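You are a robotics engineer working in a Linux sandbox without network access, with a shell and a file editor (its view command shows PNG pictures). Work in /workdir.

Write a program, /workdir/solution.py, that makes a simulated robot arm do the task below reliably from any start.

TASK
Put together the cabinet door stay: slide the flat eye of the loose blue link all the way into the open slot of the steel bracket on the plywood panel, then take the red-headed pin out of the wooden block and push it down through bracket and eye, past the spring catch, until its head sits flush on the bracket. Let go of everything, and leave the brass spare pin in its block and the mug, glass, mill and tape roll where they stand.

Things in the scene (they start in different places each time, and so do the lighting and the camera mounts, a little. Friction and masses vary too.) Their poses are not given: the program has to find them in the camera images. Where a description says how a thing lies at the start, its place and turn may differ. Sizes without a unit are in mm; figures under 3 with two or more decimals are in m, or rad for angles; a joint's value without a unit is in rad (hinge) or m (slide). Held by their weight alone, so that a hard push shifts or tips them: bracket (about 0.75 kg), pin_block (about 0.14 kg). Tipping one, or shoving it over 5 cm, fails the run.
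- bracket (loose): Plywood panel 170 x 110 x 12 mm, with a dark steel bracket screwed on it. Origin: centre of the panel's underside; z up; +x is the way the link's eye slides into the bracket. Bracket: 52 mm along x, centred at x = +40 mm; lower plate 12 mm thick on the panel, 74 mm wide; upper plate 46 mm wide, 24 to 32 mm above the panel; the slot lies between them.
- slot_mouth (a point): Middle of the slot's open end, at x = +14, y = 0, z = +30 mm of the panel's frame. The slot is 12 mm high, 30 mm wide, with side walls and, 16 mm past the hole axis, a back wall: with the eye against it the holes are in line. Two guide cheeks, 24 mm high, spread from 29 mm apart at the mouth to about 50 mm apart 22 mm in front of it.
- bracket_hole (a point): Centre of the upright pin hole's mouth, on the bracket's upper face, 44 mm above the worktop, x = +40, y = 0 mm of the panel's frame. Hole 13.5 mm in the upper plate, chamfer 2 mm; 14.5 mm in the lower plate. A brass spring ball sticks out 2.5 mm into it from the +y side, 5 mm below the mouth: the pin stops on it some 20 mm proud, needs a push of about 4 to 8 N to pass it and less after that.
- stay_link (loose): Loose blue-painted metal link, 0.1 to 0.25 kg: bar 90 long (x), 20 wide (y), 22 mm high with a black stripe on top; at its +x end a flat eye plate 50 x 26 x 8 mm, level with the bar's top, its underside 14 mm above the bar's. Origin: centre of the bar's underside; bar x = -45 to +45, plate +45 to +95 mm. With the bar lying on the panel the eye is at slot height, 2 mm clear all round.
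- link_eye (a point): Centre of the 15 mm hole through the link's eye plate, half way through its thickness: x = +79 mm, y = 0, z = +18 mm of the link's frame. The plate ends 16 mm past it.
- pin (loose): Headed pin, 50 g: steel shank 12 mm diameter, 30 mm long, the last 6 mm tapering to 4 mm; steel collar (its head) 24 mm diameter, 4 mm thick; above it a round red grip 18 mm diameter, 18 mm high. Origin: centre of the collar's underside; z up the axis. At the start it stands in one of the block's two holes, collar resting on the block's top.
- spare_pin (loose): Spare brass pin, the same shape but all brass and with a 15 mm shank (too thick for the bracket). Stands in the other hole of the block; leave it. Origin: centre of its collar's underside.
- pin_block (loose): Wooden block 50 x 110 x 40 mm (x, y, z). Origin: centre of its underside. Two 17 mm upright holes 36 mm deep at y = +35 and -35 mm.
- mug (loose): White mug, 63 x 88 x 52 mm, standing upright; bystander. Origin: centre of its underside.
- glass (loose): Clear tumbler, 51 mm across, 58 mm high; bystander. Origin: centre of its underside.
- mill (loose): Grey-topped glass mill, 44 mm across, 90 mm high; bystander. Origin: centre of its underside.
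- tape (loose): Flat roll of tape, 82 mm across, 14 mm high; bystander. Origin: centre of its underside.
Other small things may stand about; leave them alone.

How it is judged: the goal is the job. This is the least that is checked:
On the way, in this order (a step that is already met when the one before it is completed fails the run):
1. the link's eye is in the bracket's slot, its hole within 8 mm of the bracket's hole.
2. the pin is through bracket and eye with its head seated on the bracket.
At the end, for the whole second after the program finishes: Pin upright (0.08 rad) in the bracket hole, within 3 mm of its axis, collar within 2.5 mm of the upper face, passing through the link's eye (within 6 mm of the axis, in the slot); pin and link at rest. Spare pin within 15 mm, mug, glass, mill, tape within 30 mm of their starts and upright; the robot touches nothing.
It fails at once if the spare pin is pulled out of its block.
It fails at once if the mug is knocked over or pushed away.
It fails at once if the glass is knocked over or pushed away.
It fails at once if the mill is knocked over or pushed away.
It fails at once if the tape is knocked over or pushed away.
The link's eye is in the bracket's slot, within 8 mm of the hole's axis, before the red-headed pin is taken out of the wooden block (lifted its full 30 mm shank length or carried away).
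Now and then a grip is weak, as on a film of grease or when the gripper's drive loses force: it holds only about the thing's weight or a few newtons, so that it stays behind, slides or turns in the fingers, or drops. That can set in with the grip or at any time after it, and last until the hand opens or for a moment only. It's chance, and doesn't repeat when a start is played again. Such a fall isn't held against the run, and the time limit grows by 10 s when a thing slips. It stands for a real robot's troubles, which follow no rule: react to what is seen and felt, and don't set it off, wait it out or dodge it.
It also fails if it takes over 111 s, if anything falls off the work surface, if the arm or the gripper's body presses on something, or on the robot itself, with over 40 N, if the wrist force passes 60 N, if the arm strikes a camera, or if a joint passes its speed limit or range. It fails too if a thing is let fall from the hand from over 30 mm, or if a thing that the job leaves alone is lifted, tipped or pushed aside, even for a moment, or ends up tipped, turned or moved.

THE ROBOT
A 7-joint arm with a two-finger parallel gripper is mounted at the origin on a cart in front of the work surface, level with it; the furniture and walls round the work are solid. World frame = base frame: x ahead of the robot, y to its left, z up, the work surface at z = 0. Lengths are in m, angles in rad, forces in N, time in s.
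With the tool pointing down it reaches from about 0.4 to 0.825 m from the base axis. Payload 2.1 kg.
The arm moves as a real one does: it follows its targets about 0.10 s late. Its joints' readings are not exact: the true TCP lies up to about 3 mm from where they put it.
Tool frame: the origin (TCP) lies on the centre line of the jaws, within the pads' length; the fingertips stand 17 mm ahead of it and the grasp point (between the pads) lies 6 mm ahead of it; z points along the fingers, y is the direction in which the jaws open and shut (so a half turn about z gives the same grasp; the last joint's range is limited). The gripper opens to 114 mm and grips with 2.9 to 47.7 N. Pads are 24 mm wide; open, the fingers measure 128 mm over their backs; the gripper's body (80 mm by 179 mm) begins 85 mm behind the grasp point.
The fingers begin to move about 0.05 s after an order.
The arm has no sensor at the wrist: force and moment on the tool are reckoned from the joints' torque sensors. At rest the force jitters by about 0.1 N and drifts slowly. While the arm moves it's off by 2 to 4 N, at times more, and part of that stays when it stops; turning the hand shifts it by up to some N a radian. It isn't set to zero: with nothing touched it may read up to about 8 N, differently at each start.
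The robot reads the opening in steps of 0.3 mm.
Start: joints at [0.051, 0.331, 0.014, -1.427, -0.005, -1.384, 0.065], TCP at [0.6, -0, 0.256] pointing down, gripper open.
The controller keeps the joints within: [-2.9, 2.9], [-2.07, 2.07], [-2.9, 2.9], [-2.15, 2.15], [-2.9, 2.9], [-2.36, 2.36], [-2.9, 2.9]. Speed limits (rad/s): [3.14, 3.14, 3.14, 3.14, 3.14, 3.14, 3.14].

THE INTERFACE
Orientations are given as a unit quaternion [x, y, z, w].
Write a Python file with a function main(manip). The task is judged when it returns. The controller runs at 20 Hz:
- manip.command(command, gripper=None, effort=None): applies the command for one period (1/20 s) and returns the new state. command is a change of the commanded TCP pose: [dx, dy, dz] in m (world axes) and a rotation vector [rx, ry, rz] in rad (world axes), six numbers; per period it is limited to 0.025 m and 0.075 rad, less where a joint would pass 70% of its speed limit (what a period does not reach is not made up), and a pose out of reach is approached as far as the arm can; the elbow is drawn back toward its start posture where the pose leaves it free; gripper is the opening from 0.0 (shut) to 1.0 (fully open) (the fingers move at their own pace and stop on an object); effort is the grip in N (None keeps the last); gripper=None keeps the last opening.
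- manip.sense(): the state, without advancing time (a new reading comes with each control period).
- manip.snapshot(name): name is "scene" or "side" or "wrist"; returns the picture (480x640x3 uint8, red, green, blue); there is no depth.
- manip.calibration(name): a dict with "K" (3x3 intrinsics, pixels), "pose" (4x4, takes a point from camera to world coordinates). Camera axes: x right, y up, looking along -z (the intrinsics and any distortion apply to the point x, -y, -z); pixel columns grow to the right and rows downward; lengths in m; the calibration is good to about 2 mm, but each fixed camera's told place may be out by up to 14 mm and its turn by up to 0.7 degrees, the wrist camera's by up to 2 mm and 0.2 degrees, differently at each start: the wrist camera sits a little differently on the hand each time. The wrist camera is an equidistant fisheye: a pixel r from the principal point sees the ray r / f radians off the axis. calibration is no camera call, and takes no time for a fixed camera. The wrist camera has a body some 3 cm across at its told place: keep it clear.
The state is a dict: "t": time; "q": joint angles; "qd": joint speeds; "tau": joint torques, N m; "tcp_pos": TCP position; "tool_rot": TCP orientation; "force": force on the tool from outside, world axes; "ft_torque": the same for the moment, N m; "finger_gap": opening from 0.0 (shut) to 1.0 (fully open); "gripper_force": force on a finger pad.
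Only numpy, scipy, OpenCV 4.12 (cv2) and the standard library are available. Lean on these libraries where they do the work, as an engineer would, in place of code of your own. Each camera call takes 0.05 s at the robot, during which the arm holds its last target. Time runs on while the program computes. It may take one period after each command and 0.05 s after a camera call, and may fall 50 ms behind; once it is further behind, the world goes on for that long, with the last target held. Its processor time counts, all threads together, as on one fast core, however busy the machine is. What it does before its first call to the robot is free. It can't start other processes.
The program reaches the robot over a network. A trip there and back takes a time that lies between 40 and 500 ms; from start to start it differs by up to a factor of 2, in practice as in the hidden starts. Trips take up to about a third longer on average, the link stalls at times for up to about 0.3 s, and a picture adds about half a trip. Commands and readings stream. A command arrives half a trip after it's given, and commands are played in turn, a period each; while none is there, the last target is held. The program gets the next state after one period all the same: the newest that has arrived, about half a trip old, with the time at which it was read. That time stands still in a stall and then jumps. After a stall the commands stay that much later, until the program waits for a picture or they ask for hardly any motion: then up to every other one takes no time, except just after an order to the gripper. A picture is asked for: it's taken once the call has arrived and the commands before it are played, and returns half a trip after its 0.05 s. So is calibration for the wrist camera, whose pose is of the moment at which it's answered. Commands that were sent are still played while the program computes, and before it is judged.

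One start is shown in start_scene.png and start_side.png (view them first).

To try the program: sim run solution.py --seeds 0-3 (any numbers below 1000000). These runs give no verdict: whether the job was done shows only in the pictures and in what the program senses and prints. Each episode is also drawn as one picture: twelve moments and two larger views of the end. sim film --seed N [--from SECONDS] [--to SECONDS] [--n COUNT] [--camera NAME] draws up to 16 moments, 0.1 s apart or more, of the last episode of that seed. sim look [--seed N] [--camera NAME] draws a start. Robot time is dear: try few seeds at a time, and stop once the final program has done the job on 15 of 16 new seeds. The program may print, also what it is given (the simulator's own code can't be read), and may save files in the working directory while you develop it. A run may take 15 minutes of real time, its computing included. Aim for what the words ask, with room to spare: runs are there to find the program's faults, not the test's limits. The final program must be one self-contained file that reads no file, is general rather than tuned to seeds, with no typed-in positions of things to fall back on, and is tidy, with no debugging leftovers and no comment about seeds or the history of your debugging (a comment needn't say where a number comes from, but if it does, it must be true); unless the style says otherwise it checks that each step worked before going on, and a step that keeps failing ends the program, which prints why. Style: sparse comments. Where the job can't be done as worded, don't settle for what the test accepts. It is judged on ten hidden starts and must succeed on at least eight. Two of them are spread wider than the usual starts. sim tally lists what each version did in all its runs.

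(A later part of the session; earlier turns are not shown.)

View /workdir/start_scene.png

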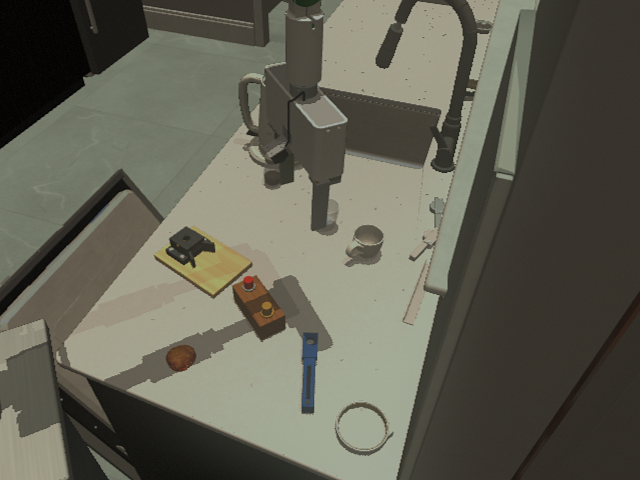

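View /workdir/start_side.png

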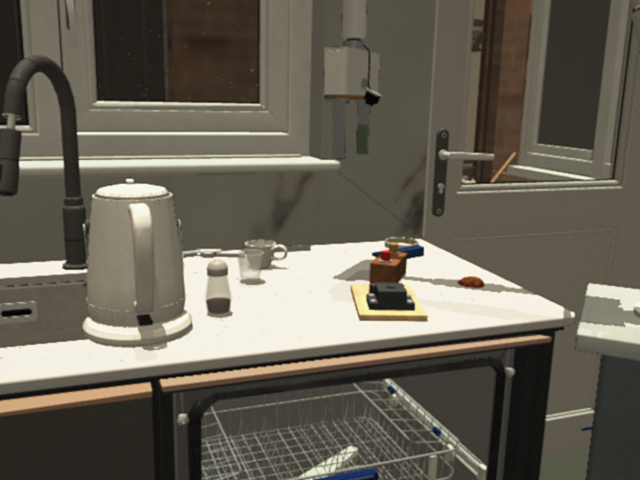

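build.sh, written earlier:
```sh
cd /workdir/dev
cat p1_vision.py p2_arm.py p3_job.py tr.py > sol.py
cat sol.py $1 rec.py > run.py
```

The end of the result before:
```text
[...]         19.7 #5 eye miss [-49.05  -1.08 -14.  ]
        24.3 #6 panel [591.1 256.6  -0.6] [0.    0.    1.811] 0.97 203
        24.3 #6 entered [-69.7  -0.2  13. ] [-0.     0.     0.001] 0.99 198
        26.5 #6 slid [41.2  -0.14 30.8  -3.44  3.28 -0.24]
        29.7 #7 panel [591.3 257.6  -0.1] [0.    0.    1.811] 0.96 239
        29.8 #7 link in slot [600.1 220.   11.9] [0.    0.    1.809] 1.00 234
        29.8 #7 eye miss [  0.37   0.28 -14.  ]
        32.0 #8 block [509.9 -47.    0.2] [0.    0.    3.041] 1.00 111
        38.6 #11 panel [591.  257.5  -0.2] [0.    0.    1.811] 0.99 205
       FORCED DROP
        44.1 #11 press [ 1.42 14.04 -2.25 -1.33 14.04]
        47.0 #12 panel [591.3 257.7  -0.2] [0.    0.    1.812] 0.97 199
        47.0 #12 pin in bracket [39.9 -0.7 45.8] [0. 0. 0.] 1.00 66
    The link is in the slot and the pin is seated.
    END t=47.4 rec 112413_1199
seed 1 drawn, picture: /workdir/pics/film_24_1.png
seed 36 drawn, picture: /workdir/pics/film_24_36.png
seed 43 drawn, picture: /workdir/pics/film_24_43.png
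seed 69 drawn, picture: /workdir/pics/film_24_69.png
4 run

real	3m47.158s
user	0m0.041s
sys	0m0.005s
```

```bash
cd /workdir/dev; wc -l p1_vision.py p2_arm.py p3_job.py; cat p1_vision.py
```

```bash
cd /workdir/dev; cat p2_arm.py; cat build.sh; cat tr.py; cat lib.py; cat shots.py
```

```bash
cd /workdir/dev; sed -n 1,420p p3_job.py
```

```bash
cd /workdir/dev; sed -n '421,$p' p3_job.py
```

```text
  432 p1_vision.py
  200 p2_arm.py
  689 p3_job.py
 1321 total
"""Assemble the cabinet door stay: link into the bracket's slot, then the red pin through both.

Things are found by colour and measured by fitting their outlines in wrist pictures.
A pose is a 4x4 matrix; the models are written in mm, everything else is in m.
"""
from collections import namedtuple
from itertools import product

import cv2
import numpy as np
from scipy.optimize import least_squares
from scipy.spatial.transform import Rotation

cv2.setNumThreads(1)

MM = 1e-3
UP = np.array([0.0, 0.0, 1.0])


class Setback(Exception):
    """A step did not work; another try may."""


# ---------------------------------------------------------------- poses

def pose(position=(0, 0, 0), rotvec=(0, 0, 0)):
    T = np.eye(4)
    T[:3, :3] = Rotation.from_rotvec(rotvec).as_matrix()
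    T[:3, 3] = position
    return T


def shift(x=0.0, y=0.0, z=0.0):
    return pose((x, y, z))


def level(position, yaw):
    return pose(position, yaw * UP)


def downward(position, yaw):
    return level(position, yaw) @ pose(rotvec=(np.pi, 0, 0))


def yaw_of(T):
    return np.arctan2(T[1, 0], T[0, 0])


def tilt_of(T):
    return np.arccos(np.clip(T[2, 2], -1, 1))


def rotvec_of(T):
    return Rotation.from_matrix(T[:3, :3]).as_rotvec()


def wrap(angle):
    return (angle + np.pi) % (2 * np.pi) - np.pi


def apply(T, points):
    return np.asarray(points) @ T[:3, :3].T + T[:3, 3]


def unit(v):
    return v / np.maximum(np.linalg.norm(v, axis=-1, keepdims=True), 1e-12)


inv = np.linalg.inv
norm = np.linalg.norm


# ---------------------------------------------------------------- models

# Where two surfaces meet, the later colour's picture channel shows the edge.
NOTHING, STEEL, DARK, WOOD, BLUE, RED, IGNORE = range(7)

Solid = namedtuple("Solid", "centre half colour is_round hole")
Fit = namedtuple("Fit", "pose support count")


def box(x, y, z, colour, hole=None):
    bounds = np.array([x, y, z]) * MM
    return Solid(bounds.mean(1), np.ptp(bounds, axis=1) / 2, colour, False, hole)


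def cylinder(radius, z, colour):
    return box((-radius, radius), (-radius, radius), z, colour)._replace(is_round=True)


EYE = np.array([79, 0, 18]) * MM
# Near the link's balance point, but far enough back for open fingers to clear the cheeks.
LINK_HOLD = np.array([7, 0, 11]) * MM
HOLE = np.array([40, 0, 44]) * MM
PANEL_TOP = 12 * MM
BLOCK_TOP = 40 * MM
BLOCK_HOLES = np.array([[0, 35, 40], [0, -35, 40]]) * MM
# A fallen pin rests on collar and grip, on its collar alone, or on collar and shank.
PIN_DIPS = np.radians([-10, 0, 14])

# The link's bevelled edges make it look a little smaller than it is.
LINK = [box((-44.7, 45), (-9.85, 9.85), (0, 22), BLUE),
        box((45, 94.7), (-12.85, 12.85), (14, 22), BLUE, hole=(EYE, 7.6 * MM)),
        box((-33, 27), (-2.9, 2.9), (22, 22.2), DARK),
        box((-43.5, -36.5), (-3.5, 3.5), (22, 22.5), IGNORE)]
PANEL = [box((-85, 85), (-55, 55), (0, 12), WOOD),
         box((14, 66), (-37, 37), (12, 24), DARK),
         box((14, 66), (-23, 23), (24, 44), DARK),
         box((-11, 14), (14, 32), (12, 37), IGNORE),
         box((-11, 14), (-32, -14), (12, 37), IGNORE)]
PIN = [cylinder(8.8, (4, 19.5), RED), cylinder(6.5, (19.5, 22), RED),
       cylinder(12, (0, 4), STEEL), cylinder(6, (-24, 0), STEEL), cylinder(5.5, (-30, -24), IGNORE)]
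SPARE_PIN = [cylinder(12, (0, 22), IGNORE)]
BLOCK = [box((-25, 25), (-55, 55), (0, 40), WOOD),
         box((-13, 13), (22, 48), (40, 63), IGNORE),
         box((-13, 13), (-48, -22), (40, 63), IGNORE)]


def rolled(quarters):
    """The link's pose about its holding point after rolling by quarter turns."""
    return pose(rotvec=(quarters * np.pi / 2, 0, 0)) @ shift(*-LINK_HOLD)


def quarters_of(link):
    quarters = round(np.arctan2(link[2, 1], link[2, 2]) / (np.pi / 2))
    return 2 if quarters == -2 else quarters


def hand_model(gap):
    inner = gap / MM / 2 - 0.5
    parts = [box((-30, 30), (-95, 95), (-150, -100), IGNORE)]
    for side in (1, -1):
        parts += [box((-13, 13), (side * inner, side * (inner + 10)), (-100, 18), IGNORE),
                  box((-15, 15), (side * inner, side * (inner + 20)), (-100, -20), IGNORE)]
    return parts


def hit_distance(solid, eye, rays):
    origin = eye - solid.centre
    rays = np.where(np.abs(rays) < 1e-9, 1e-9, rays)
    a, b = (-solid.half - origin) / rays, (solid.half - origin) / rays
    near, far = np.minimum(a, b).max(1), np.maximum(a, b).min(1)

    def tube(axis, radius):
        offset, flat = (eye - axis)[:2], rays[:, :2]
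        square = (flat ** 2).sum(1)
        middle = -(flat @ offset) / square
        spread = np.sqrt(np.maximum(middle ** 2 - (offset @ offset - radius ** 2) / square, 0))
        return middle - spread, middle + spread

    if solid.is_round:
        enter, leave = tube(solid.centre, solid.half[0])
        near, far = np.maximum(near, enter), np.minimum(far, leave)
    if solid.hole:
        enter, leave = tube(*solid.hole)
        near = np.where((enter < near) & (near < leave), leave, near)
    return np.where((near < far) & (near > 0), near, np.inf)


def cast(bodies, eye, rays):
    """Distance and colour of the first surface along each ray; bodies are (model, pose) pairs."""
    distance, colour = np.full(len(rays), np.inf), np.full(len(rays), NOTHING)
    for model, T in bodies:
        local_eye, local_rays = apply(inv(T), eye), rays @ T[:3, :3]
        for solid in model:
            d = hit_distance(solid, local_eye, local_rays)
            colour[d < distance] = solid.colour
            distance = np.minimum(d, distance)
    return distance, colour


def edge_samples(model, eye):
    """Points and tangents along every edge of a model, seen from eye in its own frame."""
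    points, tangents = [], []

    def line(centre, half):
        count = int(np.clip(norm(half) / MM, 3, 45))
        points.append(centre + np.outer(np.linspace(-1, 1, count + 2)[1:-1], half))
        tangents.append(np.tile(unit(half), (count, 1)))

    def circle(centre, radius):
        angle = np.linspace(0, 2 * np.pi, 36, endpoint=False)
        radial = np.column_stack([np.cos(angle), np.sin(angle), 0 * angle])
        points.append(centre + radius * radial)
        tangents.append(np.cross(UP, radial))

    for solid in model:
        if solid.colour == IGNORE:
            continue
        axes = np.diag(solid.half)
        for side in (1, -1):
            if solid.is_round:
                circle(solid.centre + side * axes[2], solid.half[0])
                line(solid.centre + side * solid.half[0] * unit(np.cross(UP, eye)), axes[2])
                continue
            for k in range(3):
                for other in (1, -1):
                    line(solid.centre + side * axes[k - 1] + other * axes[k - 2], axes[k])
            if solid.hole:
                circle(solid.hole[0] + side * axes[2], solid.hole[1])
    return np.vstack(points), np.vstack(tangents)


# ---------------------------------------------------------------- vision

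WORKSPACE = np.array([[0.28, -0.46], [0.90, 0.48]])
THRESHOLD = {WOOD: 0.17, BLUE: 0.25, RED: 0.45}
FREE_FLAT, FREE_UPRIGHT, FREE_PITCH, FREE_ALL = (0, 1, 5), (0, 1, 2, 5), (0, 1, 2, 4, 5), (0, 1, 2, 3, 4, 5)


def sample(channel, pixels):
    return cv2.remap(channel, pixels.astype(np.float32), None, cv2.INTER_LINEAR,
                     borderMode=cv2.BORDER_REPLICATE)


class View:
    """A calibrated picture; hand and gap are given for the wrist camera only."""

    def __init__(self, image, K, camera, hand=None, gap=None):
        self.K, self.camera, self.eye, self.hand = K, camera, camera[:3, 3], hand
        self.occluders = [] if hand is None else [(hand_model(gap), hand)]
        self.rgb = cv2.GaussianBlur(image.astype(np.float32), (0, 0), 0.7)
        self.rgb /= self.worktop_colour()
        r, g, b = cv2.split(cv2.log(self.rgb + np.float32(0.05)))
        self.channel = {DARK: -0.3 * (r + g + b),
                        WOOD: np.minimum(g - b, 0.7 * (r - b)),
                        BLUE: np.minimum(b - r, 3 * (b - g)),
                        RED: (r - g) - 0.8 * np.maximum(g - b, 0)}

    def worktop_colour(self):
        points = self.plane_grid(WORKSPACE, 0.0, 0.015).reshape(-1, 3)
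        pixels = self.project(points)
        colours = sample(self.rgb, pixels[self.sees(points)][None])[0]
        brightness = colours.min(1)
        return np.median(colours[brightness >= np.percentile(brightness, 70)], axis=0)

    def project(self, points):
        c = (points - self.eye) @ self.camera[:3, :3] * (1, -1, -1)
        if self.hand is None:
            scale = 1 / c[..., 2]
        else:
            radius = np.hypot(c[..., 0], c[..., 1]) + 1e-12
            scale = np.arctan2(radius, c[..., 2]) / radius
        return c[..., :2] * scale[..., None] * np.diag(self.K)[:2] + self.K[:2, 2]

    def rays(self, pixels):
        xy = (pixels - self.K[:2, 2]) / np.diag(self.K)[:2]
        angle = norm(xy, axis=-1) + 1e-12
        depth = np.ones_like(angle) if self.hand is None else angle / np.tan(angle)
        return unit(np.column_stack([xy, depth]) * (1, -1, -1)) @ self.camera[:3, :3].T

    def on_plane(self, pixels, z):
        rays = self.rays(np.atleast_2d(pixels))
        return self.eye + rays * ((z - self.eye[2]) / rays[:, 2:])

    def in_frame(self, pixels):
        return ((pixels > 3) & (pixels < np.array(self.rgb.shape[1::-1]) - 4)).all(-1)

    def sees(self, points, others=()):
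        distance, _ = cast([*self.occluders, *others], self.eye, unit(points - self.eye))
        return self.in_frame(self.project(points)) & (distance > norm(points - self.eye, axis=1))

    @staticmethod
    def plane_grid(bounds, z, cell):
        x, y = np.meshgrid(*(np.arange(low, high, cell) for low, high in bounds.T))
        return np.dstack([x, y, np.full_like(x, z)])

    def evidence(self, colour, points, others=()):
        """Per point: +1 where the colour shows, -1 where it does not, 0 where hidden."""
        value = sample(self.channel[colour], self.project(points))
        seen = self.sees(points.reshape(-1, 3), others).reshape(value.shape)
        return np.clip(3 * (value / THRESHOLD[colour] - 1), -1, 1) * seen


def search(view, colour, pattern, z, cell, bounds, others=()):
    """Best level pose for a top-view pattern of weighted rectangles (mm), and its score."""
    grid = view.plane_grid(bounds, z, cell)
    reach = int(np.abs([rect[:4] for rect in pattern]).max() * MM * 1.2 / cell)
    evidence = np.pad(view.evidence(colour, grid, others).astype(np.float32), reach)
    template = np.zeros((2 * reach + 1,) * 2, np.float32)
    axis = np.arange(-reach, reach + 1) * cell / MM
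    for x0, x1, y0, y1, weight in pattern:
        template[np.ix_((axis >= y0) & (axis <= y1), (axis >= x0) & (axis <= x1))] = weight

    def match(degrees):
        turn = cv2.getRotationMatrix2D((reach, reach), -float(degrees), 1)
        scores = cv2.matchTemplate(evidence, cv2.warpAffine(template, turn, template.shape), cv2.TM_CCORR)
        _, best, _, (column, row) = cv2.minMaxLoc(scores)
        return best, degrees, row, column

    rough = max(match(degrees) for degrees in range(0, 360, 10))[1]
    best, degrees, row, column = max(match(rough + step) for step in range(-6, 7, 2))
    return level(grid[row, column] * (1, 1, 0), np.radians(degrees)), best / np.abs(template).sum()


def outline(view, model, T, others):
    """The model's visible edge points, their picture normals and the colour each normal points into."""
    points, tangents = edge_samples(model, apply(inv(T), view.eye))
    world = apply(T, points)
    pixels = view.project(world)
    along = unit(view.project(apply(T, points + 1e-4 * tangents)) - pixels)
    normals = along[:, ::-1] * (1, -1)
    probes = np.vstack([pixels + offset * normals for offset in (0, -0.6, 0.6, -2.5, 2.5)])
    distance, colour = cast([(model, T), *view.occluders, *others], view.eye, view.rays(probes))
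    _, behind, ahead, far_behind, far_ahead = colour.reshape(5, -1)
    colour = np.maximum(behind, ahead)
    keep = (view.in_frame(pixels) & (behind != ahead) & (colour != IGNORE)
            & (behind == far_behind) & (ahead == far_ahead)
            & (distance[:len(points)] > norm(world - view.eye, axis=1) - 2 * MM))
    normals[behind > ahead] *= -1
    return points[keep], normals[keep], colour[keep]


def find_edges(view, pixels, normals, colours, span):
    """Signed distance to the picture's edge along each normal, NaN where there is none."""
    steps = np.arange(-span - 3, span + 3.1, 0.5)
    lines = pixels[:, None] + steps[:, None] * normals[:, None]
    rgb = sample(view.rgb, lines)
    change = rgb[:, 4:] - rgb[:, :-4]
    rise = 1.5 * norm(change, axis=2)
    for colour in set(colours) - {STEEL}:
        value = sample(view.channel[colour], lines[colours == colour])
        rise[colours == colour] = value[:, 4:] - value[:, :-4]
    steps, rows = steps[2:-2], np.arange(len(pixels))
    peak = 4 + np.argmax((rise * (1 - 0.4 * np.abs(steps) / span))[:, 4:-4], axis=1)
    # A colour ratio puts the edge too far to the dark side, so centre it on the plain change of colour.
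    window = peak[:, None] + np.arange(-4, 5)
    local = change[rows[:, None], window]
    weight = np.maximum(np.einsum("nkc,nc->nk", local, unit(local[:, 4])), 0) ** 3 + 1e-12
    offset = (weight * steps[window]).sum(1) / weight.sum(1)
    return np.where(rise[rows, peak] > 0.07, offset, np.nan)


def fit(view, model, T, free, others=(), spans=(12, 6, 3, 3), axes=None):
    """Refine a pose against the picture. free picks from three shifts and three turns, along the
    model's own axes unless others are given. Support is the share of the outline that matches."""
    units = np.array([MM] * 3 + [0.02] * 3)[list(free)]
    axes = T[:3, :3] if axes is None else axes

    def moved(values):
        change = np.zeros(6)
        change[list(free)] = values * units
        result = pose(rotvec=axes @ change[3:]) @ T
        result[:3, 3] = T[:3, 3] + axes @ change[:3]
        return result

    for span in spans:
        points, normals, colours = outline(view, model, T, others)
        if len(points) < 12:
            return Fit(T, 0.0, len(points))
        pixels = view.project(apply(T, points))
        offsets = find_edges(view, pixels, normals, colours, span)
        found = np.isfinite(offsets)
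        if found.sum() < 8:
            return Fit(T, 0.0, len(points))
        edges = (pixels + offsets[:, None] * normals)[found]

        def errors(values):
            gaps = ((view.project(apply(moved(values), points[found])) - edges) * normals[found]).sum(1)
            return np.concatenate([gaps, 0.1 * values])

        solution = least_squares(errors, np.zeros(len(free)), loss="soft_l1" if span > 3 else "cauchy",
                                 f_scale=0.7, max_nfev=8)
        T = moved(solution.x)
    return Fit(T, (np.abs(solution.fun[:-len(free)]) < 1.2).sum() / len(points), len(points))


def around(point, reach):
    return np.asarray(point)[:2] + np.array([[-reach], [reach]])


def blobs(view, colour, z, least_area):
    """Patches of a colour over the workspace, the clearest first, as points on the plane at height z."""
    channel = view.channel[colour]
    count, labels, stats, centres = cv2.connectedComponentsWithStats((channel > THRESHOLD[colour]).astype(np.uint8))
    found = []
    for i in np.flatnonzero(stats[1:, cv2.CC_STAT_AREA] >= 12) + 1:
        centre = view.on_plane(centres[i], z)[0]
        area = stats[i, cv2.CC_STAT_AREA] * (norm(centre - view.eye) / view.K[0, 0]) ** 2
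        if area > least_area and (centre[:2] > WORKSPACE[0]).all() and (centre[:2] < WORKSPACE[1]).all():
            found.append((area * channel[labels == i].mean() ** 3, centre))
    return [centre for _, centre in sorted(found, key=lambda item: -item[0])]


def round_things(view):
    """Where the mug and the tape roll may be, going by their rims."""
    grid = view.plane_grid(WORKSPACE, 0.05, 1.5 * MM)
    grey = np.clip(160 * sample(view.rgb, view.project(grid)).mean(2), 0, 255).astype(np.uint8)
    circles = cv2.HoughCircles(grey, cv2.HOUGH_GRADIENT_ALT, 1, 20, param1=60, param2=0.6, minRadius=18, maxRadius=24)
    if circles is None:
        return []
    return [grid[0, 0] + 1.5 * MM * np.array([column, row, 0]) for column, row, _ in circles[0]]


# Keyed by the quarter turns the link has rolled about its length: upright, on either side, on its back.
LINK_PATTERNS = {0: [(-70, 20, -10, 10, 1), (20, 70, -13, 13, 1), (49, 59, -5, 5, -2), (-58, 1, -3, 3, -1)],
                 1: [(-70, 20, -11, 11, 1), (20, 70, -11, -3, 1)],
                 -1: [(-70, 20, -11, 11, 1), (20, 70, 3, 11, 1)],
                 2: [(-70, 20, -10, 10, 1), (20, 70, -13, 13, 1), (49, 59, -5, 5, -2)]}
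PANEL_PATTERN = [(-97, 97, -67, 67, -1), (-85, 85, -55, 55, 1), (12, 68, -34, 34, -1)]
BLOCK_PATTERN = [(-40, 40, -70, 70, -0.6), (-27, 27, -57, 57, 1)]


def search_link(view, near, floor=0.0, others=(), quarters=0):
    pattern = [(-78, 78, -22, 22, -0.4), *LINK_PATTERNS[quarters]]
    T, score = search(view, BLUE, pattern, floor + 0.018, 2 * MM, around(near, 0.11), others)
    return T @ shift(LINK_HOLD[0] - 25 * MM, 0, floor + LINK_HOLD[2]) @ rolled(quarters), score


def search_panel(view, near=None, others=()):
    bounds = WORKSPACE if near is None else around(near, 0.14)
    return search(view, WOOD, PANEL_PATTERN, PANEL_TOP, (5 if near is None else 3) * MM, bounds, others)


def lying_pin(head, heading, dip):
    """Pose of a pin whose grip is at head and whose tip points along heading, dip below level."""
    return level(head, heading) @ pose(rotvec=(0, dip - np.pi / 2, 0)) @ shift(z=-13 * MM)


def search_lying_pin(view, pixel, floor, others):
    def start(heading, dip):
        lift = 12 * np.cos(dip) + (13 if dip > 0 else 9) * np.sin(dip)
        return lying_pin(view.on_plane(pixel, floor + lift * MM)[0], heading, dip)

    def refine(T, spans):
        return fit(view, PIN, T, FREE_FLAT, others, spans, axes=np.eye(3))

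    rough = sorted((refine(start(heading, PIN_DIPS[0]), (4,)) for heading in np.radians(range(0, 360, 20))),
                   key=lambda f: -f.support)
    headings = [np.arctan2(-f.pose[1, 2], -f.pose[0, 2]) for f in rough[:2]]
    return max((refine(start(heading, dip), (5, 3, 3)) for heading in headings for dip in PIN_DIPS),
               key=lambda f: f.support)
```

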